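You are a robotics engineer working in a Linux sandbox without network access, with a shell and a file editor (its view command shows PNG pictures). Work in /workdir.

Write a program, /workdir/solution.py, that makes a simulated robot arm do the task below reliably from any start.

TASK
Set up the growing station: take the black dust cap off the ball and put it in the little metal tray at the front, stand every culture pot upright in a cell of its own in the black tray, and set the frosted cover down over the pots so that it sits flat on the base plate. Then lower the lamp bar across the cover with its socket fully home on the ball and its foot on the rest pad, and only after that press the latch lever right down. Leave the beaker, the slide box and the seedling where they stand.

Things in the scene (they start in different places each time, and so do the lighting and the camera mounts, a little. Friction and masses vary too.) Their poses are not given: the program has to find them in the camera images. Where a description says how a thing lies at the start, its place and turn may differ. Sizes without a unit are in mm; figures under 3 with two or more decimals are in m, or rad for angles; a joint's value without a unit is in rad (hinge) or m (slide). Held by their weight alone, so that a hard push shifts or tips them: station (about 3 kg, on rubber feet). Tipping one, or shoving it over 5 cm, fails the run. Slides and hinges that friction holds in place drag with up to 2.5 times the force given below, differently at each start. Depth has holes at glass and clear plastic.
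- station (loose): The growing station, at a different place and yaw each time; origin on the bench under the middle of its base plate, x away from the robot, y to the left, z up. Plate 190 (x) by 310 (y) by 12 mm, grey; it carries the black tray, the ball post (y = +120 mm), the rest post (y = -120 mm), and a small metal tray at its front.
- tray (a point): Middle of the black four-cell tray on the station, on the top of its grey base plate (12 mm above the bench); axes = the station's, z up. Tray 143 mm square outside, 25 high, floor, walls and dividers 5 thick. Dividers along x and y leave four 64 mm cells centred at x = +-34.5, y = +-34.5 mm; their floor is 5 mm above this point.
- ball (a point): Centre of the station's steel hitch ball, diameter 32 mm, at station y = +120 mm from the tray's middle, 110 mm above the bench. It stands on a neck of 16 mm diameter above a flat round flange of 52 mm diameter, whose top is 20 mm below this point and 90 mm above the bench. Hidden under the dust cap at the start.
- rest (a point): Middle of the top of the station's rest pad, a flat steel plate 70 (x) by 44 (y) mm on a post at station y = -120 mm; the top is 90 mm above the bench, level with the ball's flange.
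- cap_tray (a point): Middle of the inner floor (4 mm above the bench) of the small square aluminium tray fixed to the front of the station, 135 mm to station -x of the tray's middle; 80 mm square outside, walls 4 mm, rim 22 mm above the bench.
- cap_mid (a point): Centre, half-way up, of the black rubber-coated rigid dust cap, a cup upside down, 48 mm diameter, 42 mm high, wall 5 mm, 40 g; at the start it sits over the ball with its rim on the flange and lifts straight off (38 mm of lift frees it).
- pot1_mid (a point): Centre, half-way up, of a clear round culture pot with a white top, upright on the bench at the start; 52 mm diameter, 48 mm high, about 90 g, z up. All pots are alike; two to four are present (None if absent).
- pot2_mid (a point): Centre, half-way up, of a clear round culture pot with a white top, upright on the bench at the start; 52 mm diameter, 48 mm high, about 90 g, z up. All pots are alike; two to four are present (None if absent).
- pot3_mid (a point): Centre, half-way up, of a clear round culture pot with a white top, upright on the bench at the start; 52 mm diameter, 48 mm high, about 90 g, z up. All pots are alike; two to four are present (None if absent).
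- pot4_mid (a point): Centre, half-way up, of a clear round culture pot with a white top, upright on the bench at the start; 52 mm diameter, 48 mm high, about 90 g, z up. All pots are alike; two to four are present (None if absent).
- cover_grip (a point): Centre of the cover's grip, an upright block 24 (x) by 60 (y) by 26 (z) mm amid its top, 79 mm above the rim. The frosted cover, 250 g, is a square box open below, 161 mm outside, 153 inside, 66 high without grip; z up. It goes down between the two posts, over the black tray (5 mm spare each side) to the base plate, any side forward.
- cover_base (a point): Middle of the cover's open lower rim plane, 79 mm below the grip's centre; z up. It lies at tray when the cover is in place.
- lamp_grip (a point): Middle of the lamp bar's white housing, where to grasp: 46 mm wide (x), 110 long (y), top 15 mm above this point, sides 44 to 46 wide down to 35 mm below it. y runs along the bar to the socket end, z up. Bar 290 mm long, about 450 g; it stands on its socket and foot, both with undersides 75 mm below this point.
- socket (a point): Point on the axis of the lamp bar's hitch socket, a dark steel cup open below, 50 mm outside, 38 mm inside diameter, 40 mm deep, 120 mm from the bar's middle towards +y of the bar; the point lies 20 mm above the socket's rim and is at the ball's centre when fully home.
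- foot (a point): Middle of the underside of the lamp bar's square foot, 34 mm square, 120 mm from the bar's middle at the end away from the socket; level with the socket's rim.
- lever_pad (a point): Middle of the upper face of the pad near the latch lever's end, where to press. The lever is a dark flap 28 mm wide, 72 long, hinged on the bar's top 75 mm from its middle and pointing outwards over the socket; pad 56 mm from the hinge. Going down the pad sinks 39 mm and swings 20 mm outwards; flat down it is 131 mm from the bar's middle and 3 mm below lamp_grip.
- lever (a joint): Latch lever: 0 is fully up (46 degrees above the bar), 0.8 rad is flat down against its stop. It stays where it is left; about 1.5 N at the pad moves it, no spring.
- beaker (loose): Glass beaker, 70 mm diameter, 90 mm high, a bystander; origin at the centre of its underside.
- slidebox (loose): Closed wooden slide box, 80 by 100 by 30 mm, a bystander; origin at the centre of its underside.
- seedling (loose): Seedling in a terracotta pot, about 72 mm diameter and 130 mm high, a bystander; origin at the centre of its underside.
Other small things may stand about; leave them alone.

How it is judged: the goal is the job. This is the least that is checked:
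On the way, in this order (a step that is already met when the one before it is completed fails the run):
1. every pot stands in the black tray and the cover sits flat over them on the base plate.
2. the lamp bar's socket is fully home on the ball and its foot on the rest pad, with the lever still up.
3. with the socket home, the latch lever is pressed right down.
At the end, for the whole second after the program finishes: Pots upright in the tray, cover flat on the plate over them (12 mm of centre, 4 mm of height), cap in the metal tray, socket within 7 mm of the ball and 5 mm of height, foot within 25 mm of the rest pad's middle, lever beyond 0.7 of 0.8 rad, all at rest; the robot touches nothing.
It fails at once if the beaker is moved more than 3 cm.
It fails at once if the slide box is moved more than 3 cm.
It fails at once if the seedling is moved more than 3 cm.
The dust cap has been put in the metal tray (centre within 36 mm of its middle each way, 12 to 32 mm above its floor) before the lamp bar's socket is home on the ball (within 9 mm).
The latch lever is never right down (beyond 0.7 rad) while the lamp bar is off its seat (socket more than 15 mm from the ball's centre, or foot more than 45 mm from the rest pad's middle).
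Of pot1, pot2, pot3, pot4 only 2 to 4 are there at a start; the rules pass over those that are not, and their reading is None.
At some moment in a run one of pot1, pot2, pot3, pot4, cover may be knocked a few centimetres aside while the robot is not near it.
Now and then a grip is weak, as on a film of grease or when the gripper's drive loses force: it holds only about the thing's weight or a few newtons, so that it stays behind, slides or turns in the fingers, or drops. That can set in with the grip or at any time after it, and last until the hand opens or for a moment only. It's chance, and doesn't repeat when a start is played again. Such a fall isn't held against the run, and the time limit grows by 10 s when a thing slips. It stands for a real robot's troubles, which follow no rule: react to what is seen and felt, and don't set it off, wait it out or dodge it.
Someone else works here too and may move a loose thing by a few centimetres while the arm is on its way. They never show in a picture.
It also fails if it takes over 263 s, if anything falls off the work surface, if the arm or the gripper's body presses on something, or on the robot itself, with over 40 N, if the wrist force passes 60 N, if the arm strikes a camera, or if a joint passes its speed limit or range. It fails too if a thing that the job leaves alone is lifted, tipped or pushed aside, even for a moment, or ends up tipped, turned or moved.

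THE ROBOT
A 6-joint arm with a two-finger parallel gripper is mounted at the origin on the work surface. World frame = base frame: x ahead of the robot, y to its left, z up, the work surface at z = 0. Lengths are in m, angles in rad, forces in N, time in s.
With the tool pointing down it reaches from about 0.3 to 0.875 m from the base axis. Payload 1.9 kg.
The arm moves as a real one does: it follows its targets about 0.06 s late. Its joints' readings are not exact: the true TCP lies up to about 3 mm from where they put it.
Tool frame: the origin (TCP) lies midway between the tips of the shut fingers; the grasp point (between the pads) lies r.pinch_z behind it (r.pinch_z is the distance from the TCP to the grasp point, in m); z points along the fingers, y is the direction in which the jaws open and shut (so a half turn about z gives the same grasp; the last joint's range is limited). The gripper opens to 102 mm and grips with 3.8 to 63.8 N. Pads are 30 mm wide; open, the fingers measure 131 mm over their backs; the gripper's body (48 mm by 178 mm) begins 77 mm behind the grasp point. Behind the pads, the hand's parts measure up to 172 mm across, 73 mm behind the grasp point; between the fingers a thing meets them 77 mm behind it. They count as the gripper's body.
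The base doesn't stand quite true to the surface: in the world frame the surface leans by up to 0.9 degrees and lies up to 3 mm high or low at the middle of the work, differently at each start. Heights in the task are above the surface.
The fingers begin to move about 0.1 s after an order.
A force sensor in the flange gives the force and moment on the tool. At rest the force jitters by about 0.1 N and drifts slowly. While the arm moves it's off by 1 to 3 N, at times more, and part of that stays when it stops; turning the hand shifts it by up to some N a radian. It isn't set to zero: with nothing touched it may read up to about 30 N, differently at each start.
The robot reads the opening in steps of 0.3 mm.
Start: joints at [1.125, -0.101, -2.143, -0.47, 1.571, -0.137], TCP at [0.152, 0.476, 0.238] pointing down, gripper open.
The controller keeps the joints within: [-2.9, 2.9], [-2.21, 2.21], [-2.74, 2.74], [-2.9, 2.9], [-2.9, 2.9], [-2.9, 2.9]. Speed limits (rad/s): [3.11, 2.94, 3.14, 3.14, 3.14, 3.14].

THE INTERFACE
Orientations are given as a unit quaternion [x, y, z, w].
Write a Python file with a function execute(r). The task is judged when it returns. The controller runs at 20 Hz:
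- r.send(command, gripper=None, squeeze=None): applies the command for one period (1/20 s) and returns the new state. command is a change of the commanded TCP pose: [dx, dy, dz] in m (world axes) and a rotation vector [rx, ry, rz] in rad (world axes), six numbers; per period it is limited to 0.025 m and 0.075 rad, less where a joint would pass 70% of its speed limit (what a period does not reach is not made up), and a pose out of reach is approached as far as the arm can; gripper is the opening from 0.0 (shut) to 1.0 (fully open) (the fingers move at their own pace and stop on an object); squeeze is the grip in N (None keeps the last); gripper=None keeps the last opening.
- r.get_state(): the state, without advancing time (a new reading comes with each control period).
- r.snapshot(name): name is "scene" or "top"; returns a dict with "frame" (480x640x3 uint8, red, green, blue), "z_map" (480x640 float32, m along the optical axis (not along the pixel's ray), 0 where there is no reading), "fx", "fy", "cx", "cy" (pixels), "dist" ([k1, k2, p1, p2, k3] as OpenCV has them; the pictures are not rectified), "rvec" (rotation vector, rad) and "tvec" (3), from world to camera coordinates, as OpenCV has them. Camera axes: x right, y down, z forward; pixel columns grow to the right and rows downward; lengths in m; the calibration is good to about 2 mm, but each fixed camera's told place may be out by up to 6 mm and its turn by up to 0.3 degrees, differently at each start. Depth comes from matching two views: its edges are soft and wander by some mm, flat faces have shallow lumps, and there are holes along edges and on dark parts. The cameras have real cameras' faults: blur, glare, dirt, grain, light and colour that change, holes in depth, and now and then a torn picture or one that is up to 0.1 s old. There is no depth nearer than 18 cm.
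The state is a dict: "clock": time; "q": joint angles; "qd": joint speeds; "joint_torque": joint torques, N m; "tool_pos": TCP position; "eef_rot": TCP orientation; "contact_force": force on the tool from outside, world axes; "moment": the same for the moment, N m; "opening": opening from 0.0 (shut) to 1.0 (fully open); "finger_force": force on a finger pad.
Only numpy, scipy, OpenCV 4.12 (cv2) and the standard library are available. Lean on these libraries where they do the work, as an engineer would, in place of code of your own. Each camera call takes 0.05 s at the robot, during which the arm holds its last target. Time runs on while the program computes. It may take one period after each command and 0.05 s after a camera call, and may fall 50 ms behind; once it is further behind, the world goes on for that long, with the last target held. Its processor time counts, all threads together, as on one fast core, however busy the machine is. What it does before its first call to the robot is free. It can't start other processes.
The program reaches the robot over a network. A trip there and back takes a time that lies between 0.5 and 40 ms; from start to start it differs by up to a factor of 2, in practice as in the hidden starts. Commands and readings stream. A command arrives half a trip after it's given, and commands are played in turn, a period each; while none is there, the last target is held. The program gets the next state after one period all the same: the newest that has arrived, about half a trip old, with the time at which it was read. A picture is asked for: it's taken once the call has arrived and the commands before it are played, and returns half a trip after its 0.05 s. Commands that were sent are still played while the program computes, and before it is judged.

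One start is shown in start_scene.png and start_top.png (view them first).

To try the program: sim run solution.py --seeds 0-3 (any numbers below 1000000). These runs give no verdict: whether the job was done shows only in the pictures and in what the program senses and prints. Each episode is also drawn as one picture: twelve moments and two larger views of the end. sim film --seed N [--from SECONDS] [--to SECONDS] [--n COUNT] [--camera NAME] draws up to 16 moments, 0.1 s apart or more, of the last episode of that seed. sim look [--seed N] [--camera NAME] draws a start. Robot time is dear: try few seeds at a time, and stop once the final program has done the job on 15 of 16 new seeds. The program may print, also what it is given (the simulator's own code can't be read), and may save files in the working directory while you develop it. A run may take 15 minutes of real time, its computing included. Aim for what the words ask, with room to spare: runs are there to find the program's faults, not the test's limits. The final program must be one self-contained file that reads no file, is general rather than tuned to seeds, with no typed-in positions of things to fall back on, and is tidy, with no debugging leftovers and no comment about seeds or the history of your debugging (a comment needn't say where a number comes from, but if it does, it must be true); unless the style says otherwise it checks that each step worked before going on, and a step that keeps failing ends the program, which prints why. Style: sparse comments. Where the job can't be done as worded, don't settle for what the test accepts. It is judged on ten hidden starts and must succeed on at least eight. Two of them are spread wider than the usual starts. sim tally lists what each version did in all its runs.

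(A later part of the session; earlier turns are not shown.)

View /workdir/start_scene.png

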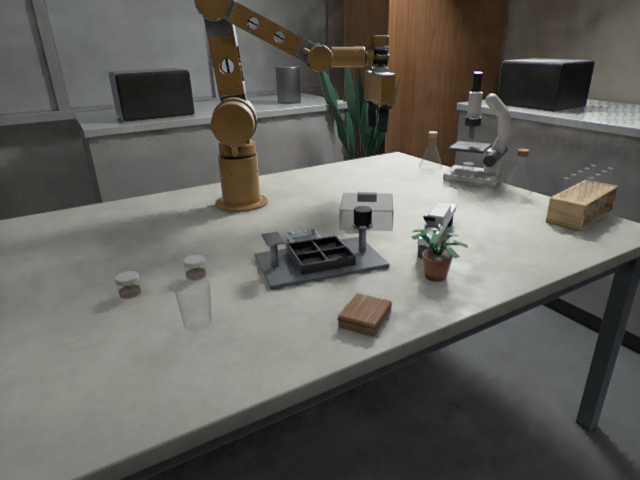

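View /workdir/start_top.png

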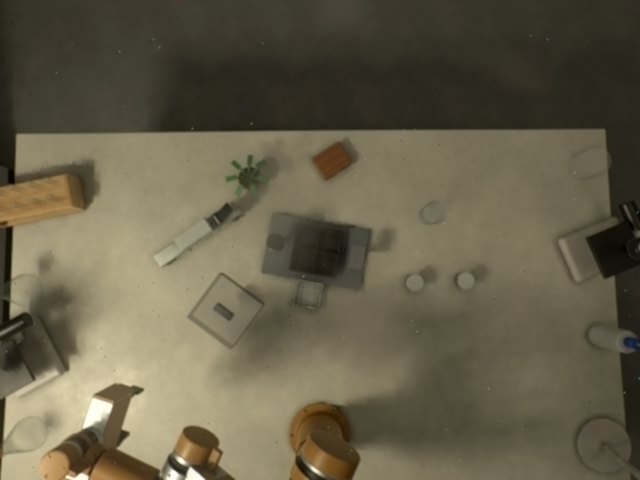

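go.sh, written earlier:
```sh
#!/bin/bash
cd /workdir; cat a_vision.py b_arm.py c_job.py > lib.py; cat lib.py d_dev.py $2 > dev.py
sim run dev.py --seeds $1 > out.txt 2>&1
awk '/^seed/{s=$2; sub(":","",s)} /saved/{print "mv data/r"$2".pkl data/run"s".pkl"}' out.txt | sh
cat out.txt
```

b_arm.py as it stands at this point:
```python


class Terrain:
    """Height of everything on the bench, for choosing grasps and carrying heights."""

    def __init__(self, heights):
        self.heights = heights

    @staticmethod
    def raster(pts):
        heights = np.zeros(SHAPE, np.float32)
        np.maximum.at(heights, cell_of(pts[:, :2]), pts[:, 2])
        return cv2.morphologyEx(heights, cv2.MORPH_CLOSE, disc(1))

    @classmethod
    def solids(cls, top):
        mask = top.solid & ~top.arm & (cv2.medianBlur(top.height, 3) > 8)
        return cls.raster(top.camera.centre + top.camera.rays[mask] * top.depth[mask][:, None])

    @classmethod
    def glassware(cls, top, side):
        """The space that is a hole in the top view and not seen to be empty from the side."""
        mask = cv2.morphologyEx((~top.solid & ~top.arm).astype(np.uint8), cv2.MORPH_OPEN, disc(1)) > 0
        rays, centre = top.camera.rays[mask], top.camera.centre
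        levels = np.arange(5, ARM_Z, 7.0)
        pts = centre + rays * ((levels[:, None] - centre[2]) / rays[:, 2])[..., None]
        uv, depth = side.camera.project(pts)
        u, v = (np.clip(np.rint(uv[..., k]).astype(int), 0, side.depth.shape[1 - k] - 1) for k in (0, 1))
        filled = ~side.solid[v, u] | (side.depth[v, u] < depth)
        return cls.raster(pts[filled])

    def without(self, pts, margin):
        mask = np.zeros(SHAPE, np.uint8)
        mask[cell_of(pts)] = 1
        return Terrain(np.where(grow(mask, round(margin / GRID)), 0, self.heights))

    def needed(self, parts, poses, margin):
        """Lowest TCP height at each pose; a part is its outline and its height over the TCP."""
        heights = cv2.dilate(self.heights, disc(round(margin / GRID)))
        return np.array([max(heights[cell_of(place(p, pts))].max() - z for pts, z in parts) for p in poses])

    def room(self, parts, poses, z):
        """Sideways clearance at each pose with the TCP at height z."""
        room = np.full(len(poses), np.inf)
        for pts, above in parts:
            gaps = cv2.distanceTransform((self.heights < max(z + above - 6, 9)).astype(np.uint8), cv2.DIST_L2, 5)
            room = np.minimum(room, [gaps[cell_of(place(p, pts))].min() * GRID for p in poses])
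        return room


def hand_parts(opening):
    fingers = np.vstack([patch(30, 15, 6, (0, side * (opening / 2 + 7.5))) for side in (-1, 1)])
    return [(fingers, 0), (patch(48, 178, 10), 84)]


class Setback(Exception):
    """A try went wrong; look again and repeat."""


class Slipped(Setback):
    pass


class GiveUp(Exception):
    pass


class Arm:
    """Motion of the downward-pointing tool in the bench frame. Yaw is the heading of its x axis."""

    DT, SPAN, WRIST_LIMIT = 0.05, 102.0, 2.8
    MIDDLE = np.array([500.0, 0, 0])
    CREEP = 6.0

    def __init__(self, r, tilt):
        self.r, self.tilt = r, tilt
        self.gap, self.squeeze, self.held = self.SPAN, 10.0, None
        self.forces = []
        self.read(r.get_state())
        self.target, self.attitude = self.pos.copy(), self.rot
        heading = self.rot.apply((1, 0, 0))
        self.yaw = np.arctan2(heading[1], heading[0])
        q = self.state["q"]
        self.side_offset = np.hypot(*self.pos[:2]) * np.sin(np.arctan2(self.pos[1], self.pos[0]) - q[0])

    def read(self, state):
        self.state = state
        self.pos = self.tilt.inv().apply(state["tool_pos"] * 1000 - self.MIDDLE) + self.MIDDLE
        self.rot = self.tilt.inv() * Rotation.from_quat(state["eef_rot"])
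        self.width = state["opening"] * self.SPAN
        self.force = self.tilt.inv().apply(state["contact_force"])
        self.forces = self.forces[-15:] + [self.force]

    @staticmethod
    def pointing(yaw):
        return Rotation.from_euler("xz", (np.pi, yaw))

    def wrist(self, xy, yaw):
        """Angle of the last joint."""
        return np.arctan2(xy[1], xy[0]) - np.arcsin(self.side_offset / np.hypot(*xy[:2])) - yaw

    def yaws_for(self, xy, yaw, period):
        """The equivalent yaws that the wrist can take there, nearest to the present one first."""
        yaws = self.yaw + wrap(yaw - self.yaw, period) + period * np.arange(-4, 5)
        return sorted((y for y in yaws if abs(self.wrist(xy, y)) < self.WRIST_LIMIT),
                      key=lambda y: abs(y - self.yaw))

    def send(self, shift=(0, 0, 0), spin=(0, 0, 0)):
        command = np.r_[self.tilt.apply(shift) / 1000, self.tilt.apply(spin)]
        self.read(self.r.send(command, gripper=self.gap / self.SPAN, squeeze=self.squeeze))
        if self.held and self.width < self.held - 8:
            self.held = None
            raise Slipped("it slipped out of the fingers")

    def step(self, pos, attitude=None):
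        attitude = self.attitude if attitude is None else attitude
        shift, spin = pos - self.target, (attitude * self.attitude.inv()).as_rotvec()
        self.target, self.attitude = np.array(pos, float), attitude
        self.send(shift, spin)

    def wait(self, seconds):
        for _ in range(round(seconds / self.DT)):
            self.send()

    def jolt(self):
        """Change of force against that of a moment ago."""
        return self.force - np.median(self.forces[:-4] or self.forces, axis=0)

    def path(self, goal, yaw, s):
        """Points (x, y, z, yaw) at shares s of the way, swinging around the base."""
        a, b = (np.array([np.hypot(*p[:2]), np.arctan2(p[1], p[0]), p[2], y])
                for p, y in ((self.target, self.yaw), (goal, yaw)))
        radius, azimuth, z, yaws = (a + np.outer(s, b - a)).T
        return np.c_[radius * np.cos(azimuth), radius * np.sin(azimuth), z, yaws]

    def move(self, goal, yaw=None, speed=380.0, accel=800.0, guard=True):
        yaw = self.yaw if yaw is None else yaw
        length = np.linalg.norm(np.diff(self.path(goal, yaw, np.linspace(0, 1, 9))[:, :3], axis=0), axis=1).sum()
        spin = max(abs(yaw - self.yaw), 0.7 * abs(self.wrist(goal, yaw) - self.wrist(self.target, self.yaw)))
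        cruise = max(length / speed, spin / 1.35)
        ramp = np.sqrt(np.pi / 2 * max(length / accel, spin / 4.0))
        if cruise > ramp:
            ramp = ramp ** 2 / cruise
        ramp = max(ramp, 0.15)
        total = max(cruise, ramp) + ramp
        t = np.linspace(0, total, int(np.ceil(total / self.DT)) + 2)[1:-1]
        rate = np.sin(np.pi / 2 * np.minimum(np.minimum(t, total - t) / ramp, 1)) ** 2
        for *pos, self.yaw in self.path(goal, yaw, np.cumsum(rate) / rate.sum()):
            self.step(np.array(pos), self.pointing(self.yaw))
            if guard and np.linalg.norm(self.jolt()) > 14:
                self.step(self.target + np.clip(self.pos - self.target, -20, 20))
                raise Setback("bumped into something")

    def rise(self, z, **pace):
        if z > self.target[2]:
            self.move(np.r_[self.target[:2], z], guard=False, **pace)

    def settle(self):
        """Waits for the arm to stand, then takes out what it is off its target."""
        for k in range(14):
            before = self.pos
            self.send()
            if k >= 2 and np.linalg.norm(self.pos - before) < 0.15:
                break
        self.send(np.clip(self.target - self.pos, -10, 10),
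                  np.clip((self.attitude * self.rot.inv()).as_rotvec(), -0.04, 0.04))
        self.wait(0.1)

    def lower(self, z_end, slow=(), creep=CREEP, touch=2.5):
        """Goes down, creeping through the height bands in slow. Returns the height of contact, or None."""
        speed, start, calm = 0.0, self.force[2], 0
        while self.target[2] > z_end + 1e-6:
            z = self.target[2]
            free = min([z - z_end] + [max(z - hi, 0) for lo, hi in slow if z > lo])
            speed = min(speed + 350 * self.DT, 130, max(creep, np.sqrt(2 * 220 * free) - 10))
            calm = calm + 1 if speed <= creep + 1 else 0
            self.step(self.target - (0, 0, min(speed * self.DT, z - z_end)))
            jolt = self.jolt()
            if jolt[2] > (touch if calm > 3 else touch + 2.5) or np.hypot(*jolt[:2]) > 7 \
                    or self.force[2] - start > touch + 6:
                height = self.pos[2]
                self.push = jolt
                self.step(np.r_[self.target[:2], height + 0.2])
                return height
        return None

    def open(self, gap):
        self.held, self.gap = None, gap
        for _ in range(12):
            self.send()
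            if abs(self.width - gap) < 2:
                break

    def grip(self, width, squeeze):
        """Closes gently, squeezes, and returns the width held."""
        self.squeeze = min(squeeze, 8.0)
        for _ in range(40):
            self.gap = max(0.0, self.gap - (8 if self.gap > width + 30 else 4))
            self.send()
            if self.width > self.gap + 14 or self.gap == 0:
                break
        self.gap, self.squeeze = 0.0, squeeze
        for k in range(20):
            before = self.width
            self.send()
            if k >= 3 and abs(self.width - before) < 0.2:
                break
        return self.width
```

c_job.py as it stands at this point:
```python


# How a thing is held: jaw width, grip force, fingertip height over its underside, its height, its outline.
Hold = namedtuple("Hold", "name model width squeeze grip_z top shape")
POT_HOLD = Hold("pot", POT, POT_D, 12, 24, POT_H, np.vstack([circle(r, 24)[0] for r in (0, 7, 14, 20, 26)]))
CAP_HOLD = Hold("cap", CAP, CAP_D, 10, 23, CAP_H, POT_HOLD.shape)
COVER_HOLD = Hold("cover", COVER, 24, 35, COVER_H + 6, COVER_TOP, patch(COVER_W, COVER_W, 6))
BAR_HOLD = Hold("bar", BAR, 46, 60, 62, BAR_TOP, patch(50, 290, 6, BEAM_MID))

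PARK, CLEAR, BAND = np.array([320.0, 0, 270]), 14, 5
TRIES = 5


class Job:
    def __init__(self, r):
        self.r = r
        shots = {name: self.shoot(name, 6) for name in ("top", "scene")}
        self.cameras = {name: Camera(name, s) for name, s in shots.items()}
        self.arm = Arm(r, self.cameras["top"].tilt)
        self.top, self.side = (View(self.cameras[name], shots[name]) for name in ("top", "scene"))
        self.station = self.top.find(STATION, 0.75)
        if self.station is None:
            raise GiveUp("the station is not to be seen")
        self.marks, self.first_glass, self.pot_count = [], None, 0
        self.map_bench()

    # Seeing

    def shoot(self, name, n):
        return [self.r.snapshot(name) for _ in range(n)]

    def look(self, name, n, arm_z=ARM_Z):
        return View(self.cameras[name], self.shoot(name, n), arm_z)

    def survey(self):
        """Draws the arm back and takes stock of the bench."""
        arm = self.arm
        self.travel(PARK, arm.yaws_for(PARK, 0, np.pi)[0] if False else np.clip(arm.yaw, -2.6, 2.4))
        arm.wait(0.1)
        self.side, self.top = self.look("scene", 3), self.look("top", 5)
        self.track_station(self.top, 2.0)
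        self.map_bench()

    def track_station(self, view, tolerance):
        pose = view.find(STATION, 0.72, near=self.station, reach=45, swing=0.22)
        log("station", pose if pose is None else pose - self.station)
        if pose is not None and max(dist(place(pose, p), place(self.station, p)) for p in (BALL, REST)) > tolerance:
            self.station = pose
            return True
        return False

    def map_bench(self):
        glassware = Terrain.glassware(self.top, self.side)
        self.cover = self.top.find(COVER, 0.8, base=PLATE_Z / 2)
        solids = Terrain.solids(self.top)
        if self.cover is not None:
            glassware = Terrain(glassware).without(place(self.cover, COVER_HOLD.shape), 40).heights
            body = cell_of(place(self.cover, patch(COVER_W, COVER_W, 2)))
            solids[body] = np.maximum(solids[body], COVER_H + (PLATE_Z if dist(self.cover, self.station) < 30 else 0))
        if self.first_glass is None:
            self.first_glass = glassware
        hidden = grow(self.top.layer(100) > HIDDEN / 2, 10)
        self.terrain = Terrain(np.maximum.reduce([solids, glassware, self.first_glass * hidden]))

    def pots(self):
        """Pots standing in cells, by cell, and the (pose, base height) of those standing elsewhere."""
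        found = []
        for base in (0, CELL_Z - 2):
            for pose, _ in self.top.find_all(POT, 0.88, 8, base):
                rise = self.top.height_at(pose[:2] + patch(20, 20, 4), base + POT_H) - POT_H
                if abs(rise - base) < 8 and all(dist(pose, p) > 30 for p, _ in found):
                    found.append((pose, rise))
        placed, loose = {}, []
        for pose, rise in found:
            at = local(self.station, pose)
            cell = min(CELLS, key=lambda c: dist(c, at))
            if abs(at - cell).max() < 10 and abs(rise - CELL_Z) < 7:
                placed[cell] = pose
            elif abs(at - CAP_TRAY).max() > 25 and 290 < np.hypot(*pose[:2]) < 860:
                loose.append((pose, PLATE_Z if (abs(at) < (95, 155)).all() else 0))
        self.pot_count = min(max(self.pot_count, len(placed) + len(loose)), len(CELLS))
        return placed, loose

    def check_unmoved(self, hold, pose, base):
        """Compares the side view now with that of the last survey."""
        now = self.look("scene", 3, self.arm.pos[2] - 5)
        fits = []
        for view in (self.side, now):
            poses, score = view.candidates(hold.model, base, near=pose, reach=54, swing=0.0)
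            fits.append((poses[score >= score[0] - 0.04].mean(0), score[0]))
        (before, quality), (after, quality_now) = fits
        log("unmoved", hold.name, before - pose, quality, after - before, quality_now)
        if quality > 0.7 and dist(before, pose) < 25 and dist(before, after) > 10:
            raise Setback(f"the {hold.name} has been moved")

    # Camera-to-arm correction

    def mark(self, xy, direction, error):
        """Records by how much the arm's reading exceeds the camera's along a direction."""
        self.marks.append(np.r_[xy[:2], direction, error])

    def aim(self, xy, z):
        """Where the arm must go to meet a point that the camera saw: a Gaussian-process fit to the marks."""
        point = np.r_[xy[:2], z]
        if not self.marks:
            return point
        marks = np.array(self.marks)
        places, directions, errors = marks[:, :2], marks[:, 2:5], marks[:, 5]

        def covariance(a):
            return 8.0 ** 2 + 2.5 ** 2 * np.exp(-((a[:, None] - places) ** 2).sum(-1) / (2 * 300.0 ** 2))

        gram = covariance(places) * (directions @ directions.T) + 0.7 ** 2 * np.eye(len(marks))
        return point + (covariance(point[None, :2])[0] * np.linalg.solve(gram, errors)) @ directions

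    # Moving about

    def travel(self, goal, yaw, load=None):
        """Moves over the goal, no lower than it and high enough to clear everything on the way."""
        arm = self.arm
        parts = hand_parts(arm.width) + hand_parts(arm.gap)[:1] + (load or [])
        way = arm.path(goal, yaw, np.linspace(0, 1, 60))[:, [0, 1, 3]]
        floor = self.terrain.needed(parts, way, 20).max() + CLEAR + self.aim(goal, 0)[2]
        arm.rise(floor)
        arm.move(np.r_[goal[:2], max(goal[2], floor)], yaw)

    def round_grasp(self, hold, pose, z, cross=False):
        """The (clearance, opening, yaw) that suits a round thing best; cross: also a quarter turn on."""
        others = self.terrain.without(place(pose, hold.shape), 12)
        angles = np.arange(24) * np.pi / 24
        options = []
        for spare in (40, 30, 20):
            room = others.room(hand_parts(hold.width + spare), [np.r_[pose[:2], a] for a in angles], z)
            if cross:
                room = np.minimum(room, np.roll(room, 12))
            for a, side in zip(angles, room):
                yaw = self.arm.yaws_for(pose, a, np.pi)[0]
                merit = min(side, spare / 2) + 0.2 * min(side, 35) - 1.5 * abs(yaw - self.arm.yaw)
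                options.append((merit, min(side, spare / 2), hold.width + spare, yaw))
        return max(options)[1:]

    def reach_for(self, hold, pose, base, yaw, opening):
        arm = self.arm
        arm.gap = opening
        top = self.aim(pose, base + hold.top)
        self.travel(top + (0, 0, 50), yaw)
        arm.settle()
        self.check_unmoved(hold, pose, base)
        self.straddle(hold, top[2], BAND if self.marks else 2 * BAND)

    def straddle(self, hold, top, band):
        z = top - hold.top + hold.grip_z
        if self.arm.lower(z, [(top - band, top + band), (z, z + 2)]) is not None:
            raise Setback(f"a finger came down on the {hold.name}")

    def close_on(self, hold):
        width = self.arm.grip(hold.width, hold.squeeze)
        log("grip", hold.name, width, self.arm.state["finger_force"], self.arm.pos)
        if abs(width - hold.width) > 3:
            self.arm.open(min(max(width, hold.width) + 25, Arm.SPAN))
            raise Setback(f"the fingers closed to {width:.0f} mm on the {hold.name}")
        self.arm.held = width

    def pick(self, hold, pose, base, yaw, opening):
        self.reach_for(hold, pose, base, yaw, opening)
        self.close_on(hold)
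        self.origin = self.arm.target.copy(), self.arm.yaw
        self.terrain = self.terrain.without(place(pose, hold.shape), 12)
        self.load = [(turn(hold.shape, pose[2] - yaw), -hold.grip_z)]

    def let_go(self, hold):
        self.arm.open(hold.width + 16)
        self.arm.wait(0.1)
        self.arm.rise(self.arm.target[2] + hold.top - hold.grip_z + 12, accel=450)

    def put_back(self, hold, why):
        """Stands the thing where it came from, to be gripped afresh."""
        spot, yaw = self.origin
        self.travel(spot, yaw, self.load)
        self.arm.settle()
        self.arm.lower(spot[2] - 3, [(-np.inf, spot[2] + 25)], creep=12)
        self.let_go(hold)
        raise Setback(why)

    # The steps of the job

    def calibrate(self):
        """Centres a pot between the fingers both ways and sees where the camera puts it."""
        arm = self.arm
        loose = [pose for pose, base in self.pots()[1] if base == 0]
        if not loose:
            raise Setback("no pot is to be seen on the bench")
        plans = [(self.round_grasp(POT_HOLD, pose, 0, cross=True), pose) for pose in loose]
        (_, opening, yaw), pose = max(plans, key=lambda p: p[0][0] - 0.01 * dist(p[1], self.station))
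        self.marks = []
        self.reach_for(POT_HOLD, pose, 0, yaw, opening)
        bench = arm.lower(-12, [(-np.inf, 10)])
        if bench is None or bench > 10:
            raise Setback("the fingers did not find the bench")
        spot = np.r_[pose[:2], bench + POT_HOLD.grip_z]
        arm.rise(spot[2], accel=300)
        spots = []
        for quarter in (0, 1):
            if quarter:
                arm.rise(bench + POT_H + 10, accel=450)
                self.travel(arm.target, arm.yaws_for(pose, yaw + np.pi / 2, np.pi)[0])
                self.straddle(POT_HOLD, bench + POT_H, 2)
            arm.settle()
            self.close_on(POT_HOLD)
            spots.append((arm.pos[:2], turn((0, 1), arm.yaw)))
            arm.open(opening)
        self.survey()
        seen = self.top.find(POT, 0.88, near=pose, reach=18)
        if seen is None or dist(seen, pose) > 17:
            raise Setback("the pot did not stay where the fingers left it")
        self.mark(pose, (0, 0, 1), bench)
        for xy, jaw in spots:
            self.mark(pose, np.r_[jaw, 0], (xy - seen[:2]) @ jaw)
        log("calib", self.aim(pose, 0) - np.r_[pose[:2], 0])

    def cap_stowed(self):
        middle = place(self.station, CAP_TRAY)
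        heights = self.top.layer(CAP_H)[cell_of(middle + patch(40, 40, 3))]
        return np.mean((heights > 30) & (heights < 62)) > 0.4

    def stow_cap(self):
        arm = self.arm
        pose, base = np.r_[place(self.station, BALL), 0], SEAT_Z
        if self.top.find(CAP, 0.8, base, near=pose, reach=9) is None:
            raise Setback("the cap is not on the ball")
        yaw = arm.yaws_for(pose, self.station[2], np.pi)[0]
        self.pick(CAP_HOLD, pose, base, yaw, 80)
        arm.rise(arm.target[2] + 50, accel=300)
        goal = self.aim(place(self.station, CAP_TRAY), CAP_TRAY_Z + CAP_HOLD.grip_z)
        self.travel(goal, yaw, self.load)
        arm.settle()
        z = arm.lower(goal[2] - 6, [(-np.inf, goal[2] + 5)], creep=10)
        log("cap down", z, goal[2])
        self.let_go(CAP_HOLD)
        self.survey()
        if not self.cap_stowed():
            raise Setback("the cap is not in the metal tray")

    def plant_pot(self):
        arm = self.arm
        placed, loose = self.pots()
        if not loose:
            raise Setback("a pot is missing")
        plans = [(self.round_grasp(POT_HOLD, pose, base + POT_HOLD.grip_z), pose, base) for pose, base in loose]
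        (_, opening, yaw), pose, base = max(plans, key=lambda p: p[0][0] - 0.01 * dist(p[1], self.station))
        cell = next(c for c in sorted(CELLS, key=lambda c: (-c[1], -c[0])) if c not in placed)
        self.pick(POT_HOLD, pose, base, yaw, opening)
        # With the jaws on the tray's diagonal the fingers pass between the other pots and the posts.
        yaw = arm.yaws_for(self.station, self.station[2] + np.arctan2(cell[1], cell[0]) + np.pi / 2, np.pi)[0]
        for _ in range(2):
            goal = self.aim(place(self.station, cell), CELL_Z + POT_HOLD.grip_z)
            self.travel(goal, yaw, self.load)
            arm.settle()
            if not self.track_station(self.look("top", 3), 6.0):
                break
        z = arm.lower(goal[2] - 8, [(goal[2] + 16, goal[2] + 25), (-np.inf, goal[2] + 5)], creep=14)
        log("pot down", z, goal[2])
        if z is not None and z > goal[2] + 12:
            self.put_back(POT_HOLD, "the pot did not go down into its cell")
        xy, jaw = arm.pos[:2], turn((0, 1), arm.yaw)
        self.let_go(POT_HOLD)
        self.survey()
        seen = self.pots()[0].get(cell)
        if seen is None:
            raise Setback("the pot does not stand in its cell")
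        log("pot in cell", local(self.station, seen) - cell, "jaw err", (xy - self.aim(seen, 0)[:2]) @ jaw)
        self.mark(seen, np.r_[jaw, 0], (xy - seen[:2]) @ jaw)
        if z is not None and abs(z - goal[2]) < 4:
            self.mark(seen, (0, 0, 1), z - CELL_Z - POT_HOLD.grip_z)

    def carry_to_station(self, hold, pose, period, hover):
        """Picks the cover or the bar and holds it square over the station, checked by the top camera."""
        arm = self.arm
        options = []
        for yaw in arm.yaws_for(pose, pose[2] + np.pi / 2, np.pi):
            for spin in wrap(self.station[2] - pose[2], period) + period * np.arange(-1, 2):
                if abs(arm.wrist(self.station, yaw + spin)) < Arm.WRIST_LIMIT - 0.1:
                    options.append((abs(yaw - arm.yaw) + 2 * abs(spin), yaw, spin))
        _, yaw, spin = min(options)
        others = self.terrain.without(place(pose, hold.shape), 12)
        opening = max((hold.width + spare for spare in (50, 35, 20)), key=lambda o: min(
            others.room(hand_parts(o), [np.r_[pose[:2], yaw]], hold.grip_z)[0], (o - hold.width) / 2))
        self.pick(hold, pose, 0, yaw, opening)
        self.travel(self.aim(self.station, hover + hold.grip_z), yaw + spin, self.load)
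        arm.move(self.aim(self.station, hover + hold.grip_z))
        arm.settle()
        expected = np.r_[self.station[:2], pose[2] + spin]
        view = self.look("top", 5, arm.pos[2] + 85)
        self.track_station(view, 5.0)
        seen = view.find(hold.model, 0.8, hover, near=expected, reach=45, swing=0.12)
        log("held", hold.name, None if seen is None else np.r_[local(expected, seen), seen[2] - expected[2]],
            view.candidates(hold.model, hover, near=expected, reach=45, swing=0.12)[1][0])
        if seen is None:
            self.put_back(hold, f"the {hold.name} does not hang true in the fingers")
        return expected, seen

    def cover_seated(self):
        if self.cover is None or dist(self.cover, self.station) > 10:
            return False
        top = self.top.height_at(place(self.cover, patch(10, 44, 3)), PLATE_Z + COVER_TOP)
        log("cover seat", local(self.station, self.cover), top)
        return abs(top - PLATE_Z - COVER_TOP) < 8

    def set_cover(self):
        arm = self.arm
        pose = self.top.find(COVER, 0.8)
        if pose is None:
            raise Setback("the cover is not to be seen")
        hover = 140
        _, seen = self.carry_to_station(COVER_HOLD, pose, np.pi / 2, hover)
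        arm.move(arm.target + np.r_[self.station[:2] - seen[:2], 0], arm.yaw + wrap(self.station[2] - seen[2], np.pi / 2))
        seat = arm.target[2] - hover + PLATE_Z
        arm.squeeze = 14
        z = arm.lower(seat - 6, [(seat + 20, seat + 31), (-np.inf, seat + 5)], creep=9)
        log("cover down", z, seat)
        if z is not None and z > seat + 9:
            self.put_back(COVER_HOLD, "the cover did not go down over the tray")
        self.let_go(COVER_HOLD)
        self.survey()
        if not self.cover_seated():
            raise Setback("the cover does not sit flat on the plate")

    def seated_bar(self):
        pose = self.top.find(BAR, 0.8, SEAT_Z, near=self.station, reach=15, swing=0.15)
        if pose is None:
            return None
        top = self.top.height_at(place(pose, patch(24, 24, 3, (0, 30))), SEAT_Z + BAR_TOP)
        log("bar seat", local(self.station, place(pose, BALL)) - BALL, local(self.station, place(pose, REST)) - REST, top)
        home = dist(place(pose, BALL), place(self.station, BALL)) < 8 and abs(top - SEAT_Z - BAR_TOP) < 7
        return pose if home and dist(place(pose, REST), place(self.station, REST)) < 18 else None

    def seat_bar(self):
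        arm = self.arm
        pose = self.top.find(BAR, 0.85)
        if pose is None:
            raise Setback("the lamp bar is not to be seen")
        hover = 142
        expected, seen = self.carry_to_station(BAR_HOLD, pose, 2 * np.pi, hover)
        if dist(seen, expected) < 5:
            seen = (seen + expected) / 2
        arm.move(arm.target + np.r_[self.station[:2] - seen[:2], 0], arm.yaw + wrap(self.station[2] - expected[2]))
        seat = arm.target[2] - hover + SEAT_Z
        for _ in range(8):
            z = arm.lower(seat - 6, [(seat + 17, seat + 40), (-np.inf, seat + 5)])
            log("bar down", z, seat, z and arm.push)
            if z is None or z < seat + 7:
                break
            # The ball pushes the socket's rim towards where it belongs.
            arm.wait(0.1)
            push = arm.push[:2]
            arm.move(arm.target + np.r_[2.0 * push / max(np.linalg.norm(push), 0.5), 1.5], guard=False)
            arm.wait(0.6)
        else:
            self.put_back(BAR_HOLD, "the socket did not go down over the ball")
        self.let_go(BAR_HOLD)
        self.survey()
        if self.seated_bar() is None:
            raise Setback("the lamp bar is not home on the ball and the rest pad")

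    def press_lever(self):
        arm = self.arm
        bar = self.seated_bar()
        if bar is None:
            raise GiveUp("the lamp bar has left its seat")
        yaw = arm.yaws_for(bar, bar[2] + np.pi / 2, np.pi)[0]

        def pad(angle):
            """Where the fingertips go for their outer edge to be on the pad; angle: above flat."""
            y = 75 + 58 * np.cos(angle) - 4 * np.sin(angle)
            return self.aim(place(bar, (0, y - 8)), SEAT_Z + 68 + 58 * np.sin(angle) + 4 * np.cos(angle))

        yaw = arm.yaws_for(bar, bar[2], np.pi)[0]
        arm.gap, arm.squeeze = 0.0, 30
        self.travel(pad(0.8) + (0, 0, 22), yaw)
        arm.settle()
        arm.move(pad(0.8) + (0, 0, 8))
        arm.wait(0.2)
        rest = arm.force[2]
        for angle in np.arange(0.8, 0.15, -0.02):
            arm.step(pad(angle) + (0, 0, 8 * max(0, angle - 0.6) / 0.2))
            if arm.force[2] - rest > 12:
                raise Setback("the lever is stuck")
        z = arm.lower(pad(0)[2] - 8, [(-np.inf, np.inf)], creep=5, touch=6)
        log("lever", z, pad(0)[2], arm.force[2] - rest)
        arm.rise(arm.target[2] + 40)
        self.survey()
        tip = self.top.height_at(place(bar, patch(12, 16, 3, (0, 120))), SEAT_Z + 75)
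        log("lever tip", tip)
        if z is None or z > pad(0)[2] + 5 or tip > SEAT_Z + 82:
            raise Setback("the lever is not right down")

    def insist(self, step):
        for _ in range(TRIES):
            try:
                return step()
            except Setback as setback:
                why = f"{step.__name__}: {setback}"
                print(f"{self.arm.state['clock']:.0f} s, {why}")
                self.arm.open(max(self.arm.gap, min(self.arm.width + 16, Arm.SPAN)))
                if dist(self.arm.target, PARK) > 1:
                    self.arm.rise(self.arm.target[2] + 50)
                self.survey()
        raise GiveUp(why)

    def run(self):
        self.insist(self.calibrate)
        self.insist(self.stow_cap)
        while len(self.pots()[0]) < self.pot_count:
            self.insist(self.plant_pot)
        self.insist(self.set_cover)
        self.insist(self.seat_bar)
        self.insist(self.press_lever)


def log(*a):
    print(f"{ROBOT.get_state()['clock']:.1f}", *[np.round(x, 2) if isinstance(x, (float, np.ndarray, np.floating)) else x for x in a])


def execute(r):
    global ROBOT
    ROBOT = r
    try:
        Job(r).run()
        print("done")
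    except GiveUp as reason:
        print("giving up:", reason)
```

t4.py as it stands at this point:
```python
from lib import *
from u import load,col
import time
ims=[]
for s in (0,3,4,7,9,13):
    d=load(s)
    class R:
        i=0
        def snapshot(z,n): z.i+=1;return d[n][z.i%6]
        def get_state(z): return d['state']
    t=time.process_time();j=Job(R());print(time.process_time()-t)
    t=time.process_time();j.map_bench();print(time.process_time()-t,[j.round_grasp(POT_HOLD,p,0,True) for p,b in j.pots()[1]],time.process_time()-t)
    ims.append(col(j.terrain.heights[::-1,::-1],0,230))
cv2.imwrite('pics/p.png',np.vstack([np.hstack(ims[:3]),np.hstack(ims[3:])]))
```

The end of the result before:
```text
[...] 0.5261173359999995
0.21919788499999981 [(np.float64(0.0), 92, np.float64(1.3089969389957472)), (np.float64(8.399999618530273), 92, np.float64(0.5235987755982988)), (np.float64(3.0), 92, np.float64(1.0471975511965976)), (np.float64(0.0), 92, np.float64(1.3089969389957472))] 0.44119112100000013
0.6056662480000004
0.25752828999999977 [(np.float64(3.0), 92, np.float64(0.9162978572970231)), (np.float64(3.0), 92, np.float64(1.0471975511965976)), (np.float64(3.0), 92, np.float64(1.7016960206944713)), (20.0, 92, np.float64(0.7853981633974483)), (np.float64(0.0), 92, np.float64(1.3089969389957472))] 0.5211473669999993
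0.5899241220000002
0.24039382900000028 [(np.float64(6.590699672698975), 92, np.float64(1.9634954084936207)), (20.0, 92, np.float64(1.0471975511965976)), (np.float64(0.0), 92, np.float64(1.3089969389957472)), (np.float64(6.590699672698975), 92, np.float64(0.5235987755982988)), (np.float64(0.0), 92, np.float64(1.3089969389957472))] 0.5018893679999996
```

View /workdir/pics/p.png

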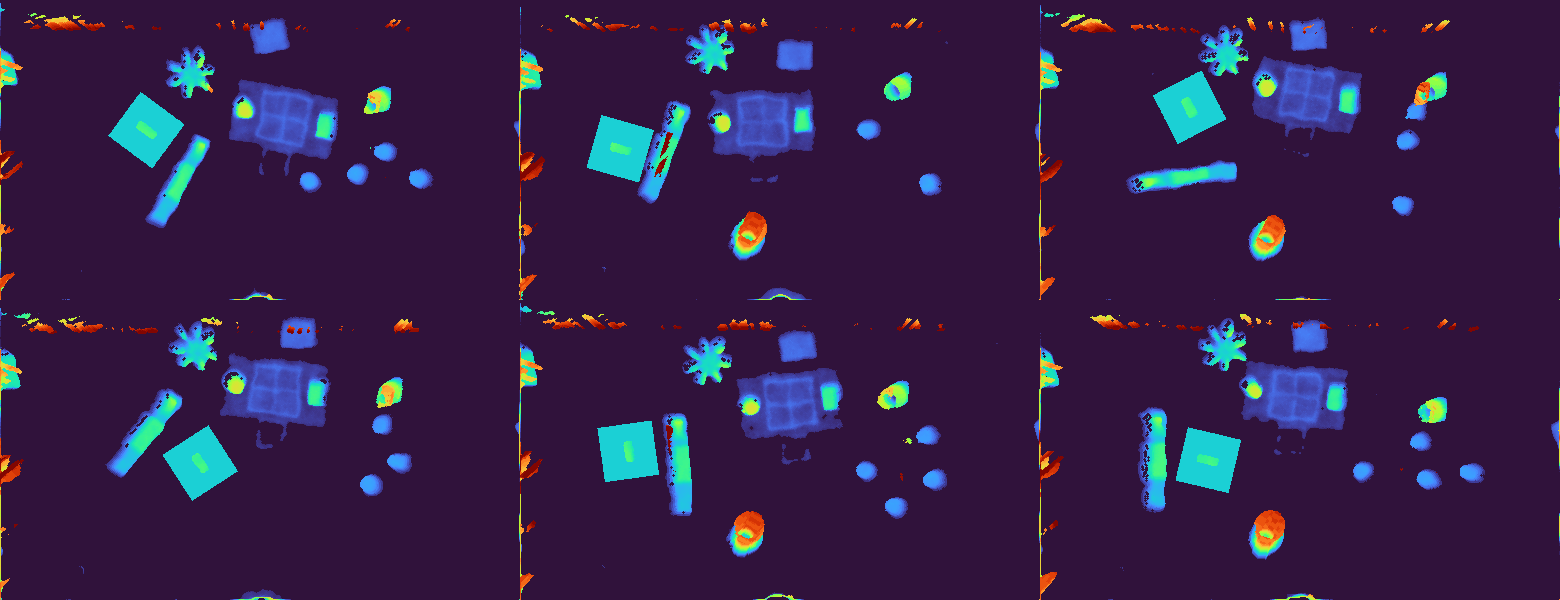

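```bash
cd /workdir; python3 - <<'E'
s=open('b_arm.py').read()
s=s.replace('''cv2.MORPH_OPEN, disc(1)) > 0
        rays, centre = top.camera.rays[mask], top.camera.centre''','''cv2.MORPH_OPEN, disc(2))
        count, labels = cv2.connectedComponents(mask)
        rays, labels, centre = top.camera.rays[mask > 0], labels[mask > 0], top.camera.centre''')
s=s.replace('''        return cls.raster(pts[filled])
''','''        standing = np.bincount(labels, ~side.solid[v[1], u[1]], count) > 25
        return cls.raster(pts[filled & standing[labels]])
''')
s=s.replace("cv2.medianBlur(top.height, 3) > 8","cv2.medianBlur(top.height, 3) > 14").replace("max(z + above - 6, 9)","max(z + above - 6, 5)")
s=s.replace('''    def without(self''','''    def add(self, pts, z):
        cells = cell_of(pts)
        self.heights[cells] = np.maximum(self.heights[cells], z)

    def without(self''')
open('b_arm.py','w').write(s)
s=open('c_job.py').read()
a=s.index("    def map_bench");b=s.index("    def pots(")
s=s[:a]+'''    def map_bench(self):
        top = self.top
        self.cover = top.find(COVER, 0.8, base=PLATE_Z / 2)
        if self.bar is not None:
            self.bar = top.find(BAR, 0.88, near=self.bar, reach=9, swing=0.06)
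        if self.bar is None:
            self.bar = top.find(BAR, 0.85)
        glassware = Terrain(Terrain.glassware(top, self.side))
        if self.cover is not None:
            glassware = glassware.without(place(self.cover, COVER_HOLD.shape), 40)
        if self.first_glass is None:
            self.first_glass = glassware.heights
        hidden = grow(top.layer(100) > HIDDEN / 2, 10)
        self.terrain = Terrain(np.maximum.reduce([Terrain.solids(top), glassware.heights, self.first_glass * hidden]))
        for w, l, centre, z in STATION_PARTS:
            self.terrain.add(place(self.station, patch(w, l, 2, centre)), z)
        if self.cover is not None:
            self.terrain.add(place(self.cover, patch(COVER_W, COVER_W, 2)), COVER_H + self.ground(self.cover))

    def ground(self, xy):
        return PLATE_Z if (abs(local(self.station, xy)) < (95, 155)).all() else 0

'''+s[b:]
s=s.replace("self.marks, self.first_glass, self.pot_count = [], None, 0","self.marks, self.first_glass, self.bar, self.pot_count = [], None, None, 0")
s=s.replace("if abs(rise - base) < 8 and all(","if abs(rise - base) < 8 and not self.on_bar(pose) and all(")
s=s.replace("PLATE_Z if (abs(at) < (95, 155)).all() else 0))","self.ground(pose)))")
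s=s.replace('''    def pots(self):''','''    def on_bar(self, xy):
        return self.bar is not None and (abs(local(self.bar, xy)) < (30, 155)).all()

    def pots(self):''')
s=s.replace("arm.yaws_for(PARK, 0, np.pi)[0] if False else ","")
s=s.replace("pose = self.top.find(BAR, 0.85)\n        if pose","pose = self.bar\n        if pose")
s=s.replace("PARK, CLEAR","""STATION_PARTS = [(190, 310, (0, 0), PLATE_Z), (143, 143, (0, 0), TRAY_Z), (80, 80, CAP_TRAY, 22),
                 (70, 44, REST, SEAT_Z), (48, 48, BALL, SEAT_Z), (26, 26, BALL, 126)]
PARK, CLEAR""",1)
open('c_job.py','w').write(s)
E
cat a_vision.py b_arm.py c_job.py > lib.py; sed -i 's/\[j.round_grasp(POT_HOLD,p,0,True) for/[(p[:2].round().tolist(),round(float(j.round_grasp(POT_HOLD,p,0,True)[0]))) for/' t4.py; python3 t4.py && ./go.sh 0
```

```text
0.8240608719999999
0.35212371499999984 [([423.0, -473.0], 10), ([502.0, -370.0], 20), ([416.0, -147.0], 18), ([436.0, -288.0], 20)] 0.6234443289999998
0.8241443250000002
0.347714587 [([410.0, -445.0], 11), ([568.0, -261.0], 20)] 0.5060826040000004
0.8449007239999999
0.335763762 [([345.0, -304.0], 20), ([624.0, -346.0], 0), ([535.0, -314.0], 8)] 0.5613649130000002
0.8345842890000004
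0.3488851190000002 [([583.0, -361.0], 0), ([405.0, -330.0], 19), ([471.0, -411.0], 6)] 0.6010769720000004
0.8872014269999999
0.3739324059999998 [([420.0, -455.0], 6), ([550.0, -436.0], 13), ([340.0, -340.0], 7), ([447.0, -256.0], 20)] 0.6352275060000006
0.7990530519999997
0.33316528500000153 [([534.0, -356.0], 8), ([445.0, -187.0], 20), ([442.0, -507.0], 4), ([420.0, -380.0], 13)] 0.5996720300000007
seed 0: stopped at 156.09 s: the program stopped with an error, or used up its computing time (156.09 s, 1.73 s of it while the program computed)
  peaks (forces smoothed over 0.04 s; joint_speed as a share of its limit): {'wrist_N': 18.55, 'joint_speed': 0.58}; upsets: ['pot2 knocked at 49.0 s']
  printed:
    Traceback (most recent call last):
      File "/workdir/dev.py", line 967, in execute
        pickle.dump((states, shots), open(f'/workdir/data/r{k}.pkl', 'wb')); print('saved', k)
        ~~~~~~~~~~~^^^^^^^^^^^^^^^^^^^^^^^^^^^^^^^^^^^^^^^^^^^^^^^^^^^^^^^^
    OSError: [Errno 27] File too large
    4.8 unmoved pot [13.16 -6.1   0.  ] 0.94 [-3.21  2.18  0.  ] 0.91
    12.9 grip pot 51.84 11.99 [ 435.4  -287.89   29.14]
    18.4 grip pot 51.84 12.0 [ 435.62 -287.94   29.39]
    21.6 station [ 0.   -0.25 -0.  ]
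    21.7 calib [-1.99 -4.71  5.38]
    23.9 unmoved cap [  9.04 -12.7    0.  ] 0.97 [ 0.97 -1.44  0.  ] 0.97
    28.0 grip cap 47.77 10.0 [627.44  40.24 117.08]
    32.1 cap down 31.13 32.24
    35.1 station [0.25 0.   0.  ]
    37.3 unmoved pot [ 2.4 -2.5  0. ] 0.88 [ 1.85 -0.75  0.  ] 0.94
    41.2 grip pot 51.84 11.99 [ 414.06 -151.18   28.34]
    44.3 station [-2.55  0.5   0.  ]
    46.6 pot down 45.52 46.17
    50.4 station [0.25 0.   0.01]
    50.6 pot in cell [-7.5  -3.25] jaw err -8.16
    52.9 unmoved pot [ 9.79 -5.43  0.  ] 0.91 [-4.37  0.67  0.  ] 0.91
    56.8 grip pot 51.84 11.99 [ 436.18 -287.13   28.72]
    59.8 station [-0.75  0.   -0.02]
    61.1 pot down 69.64 45.63
    68 s, plant_pot: the pot did not go down into its cell
    71.6 station [-0.65 -0.15 -0.  ]
    74.1 unmoved pot [ 1.81 -3.73  0.  ] 0.91 [ 4.91 -0.83  0.  ] 0.91
    78.0 grip pot 51.84 11.99 [ 437.84 -287.63   28.72]
    81.0 station [-1.25 -0.75 -0.01]
    82.3 pot down 69.75 45.63
    90 s, plant_pot: the pot did not go down into its cell
    92.8 station [0.5  0.   0.01]
    95.2 unmoved pot [ 5.95 -4.16  0.  ] 0.91 [ 1.51 -0.31  0.  ] 0.91
    99.1 grip pot 51.84 11.99 [ 439.41 -288.4    28.7 ]
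    102.1 station [-0.5   0.   -0.01]
    103.4 pot down 69.74 45.63
    111 s, plant_pot: the pot did not go down into its cell
    113.9 station [ 0.17 -0.42  0.01]
    116.3 unmoved pot [ 7.11 -4.38  0.  ] 0.91 [-2.62  0.75  0.  ] 0.91
    120.2 grip pot 51.84 11.99 [ 440.81 -288.42   28.7 ]
    123.2 station [-0.5   0.   -0.01]
    124.5 pot down 69.72 45.63
    132 s, plant_pot: the pot did not go down into its cell
    135.0 station [ 0.25 -0.25  0.01]
    137.4 unmoved pot [12.02 -5.68  0.  ] 0.94 [-3.31 -0.6   0.  ] 0.91
    141.3 grip pot 51.84 11.99 [ 442.47 -288.98   28.78]
    144.3 station [ 1.3  -0.35  0.01]
    145.6 pot down 69.73 45.63
    153 s, plant_pot: the pot did not go down into its cell
    156.1 station [0.25 0.   0.01]
    giving up: plant_pot: the pot did not go down into its cell
seed 0 drawn, picture: /workdir/pics/film_18_0.png
1 run
sh: line 1: syntax error near unexpected token `)'
sh: line 1: `mv data/rshots),.pkl data/run0.pkl'
```

View /workdir/pics/film_18_0.png

```bash
cd /workdir; ls -la data/r*; sim film --seed 0 --from 46 --to 51 --n 6 --camera top
```

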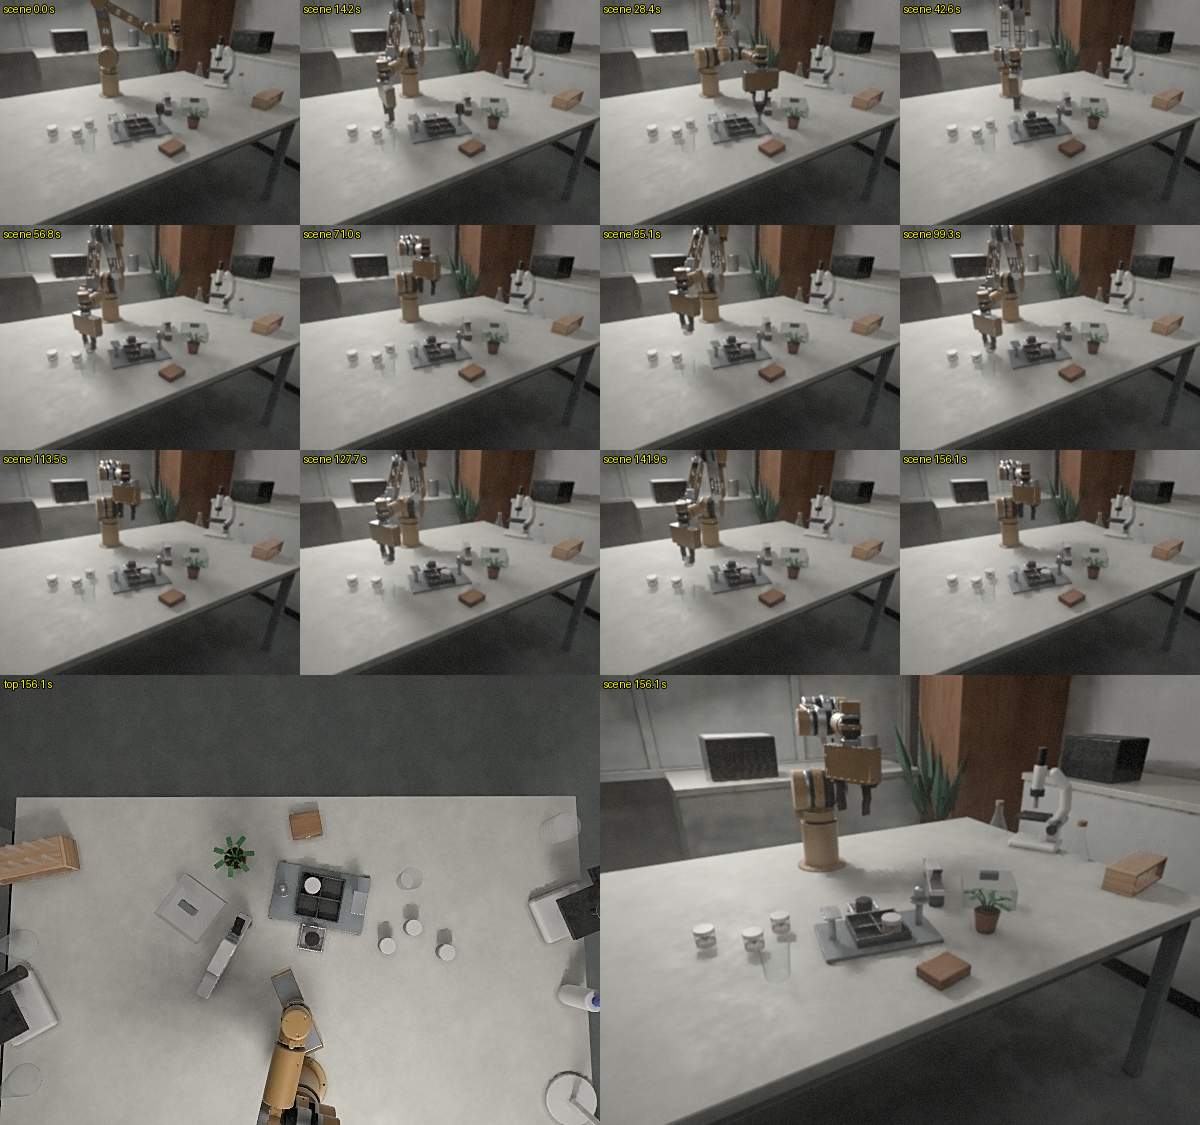

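```text
-rw-r--r-- 1 agent agent 67108864 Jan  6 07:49 data/r33429.pkl
picture: /workdir/pics/part_0_0.png
```

View /workdir/pics/part_0_0.png

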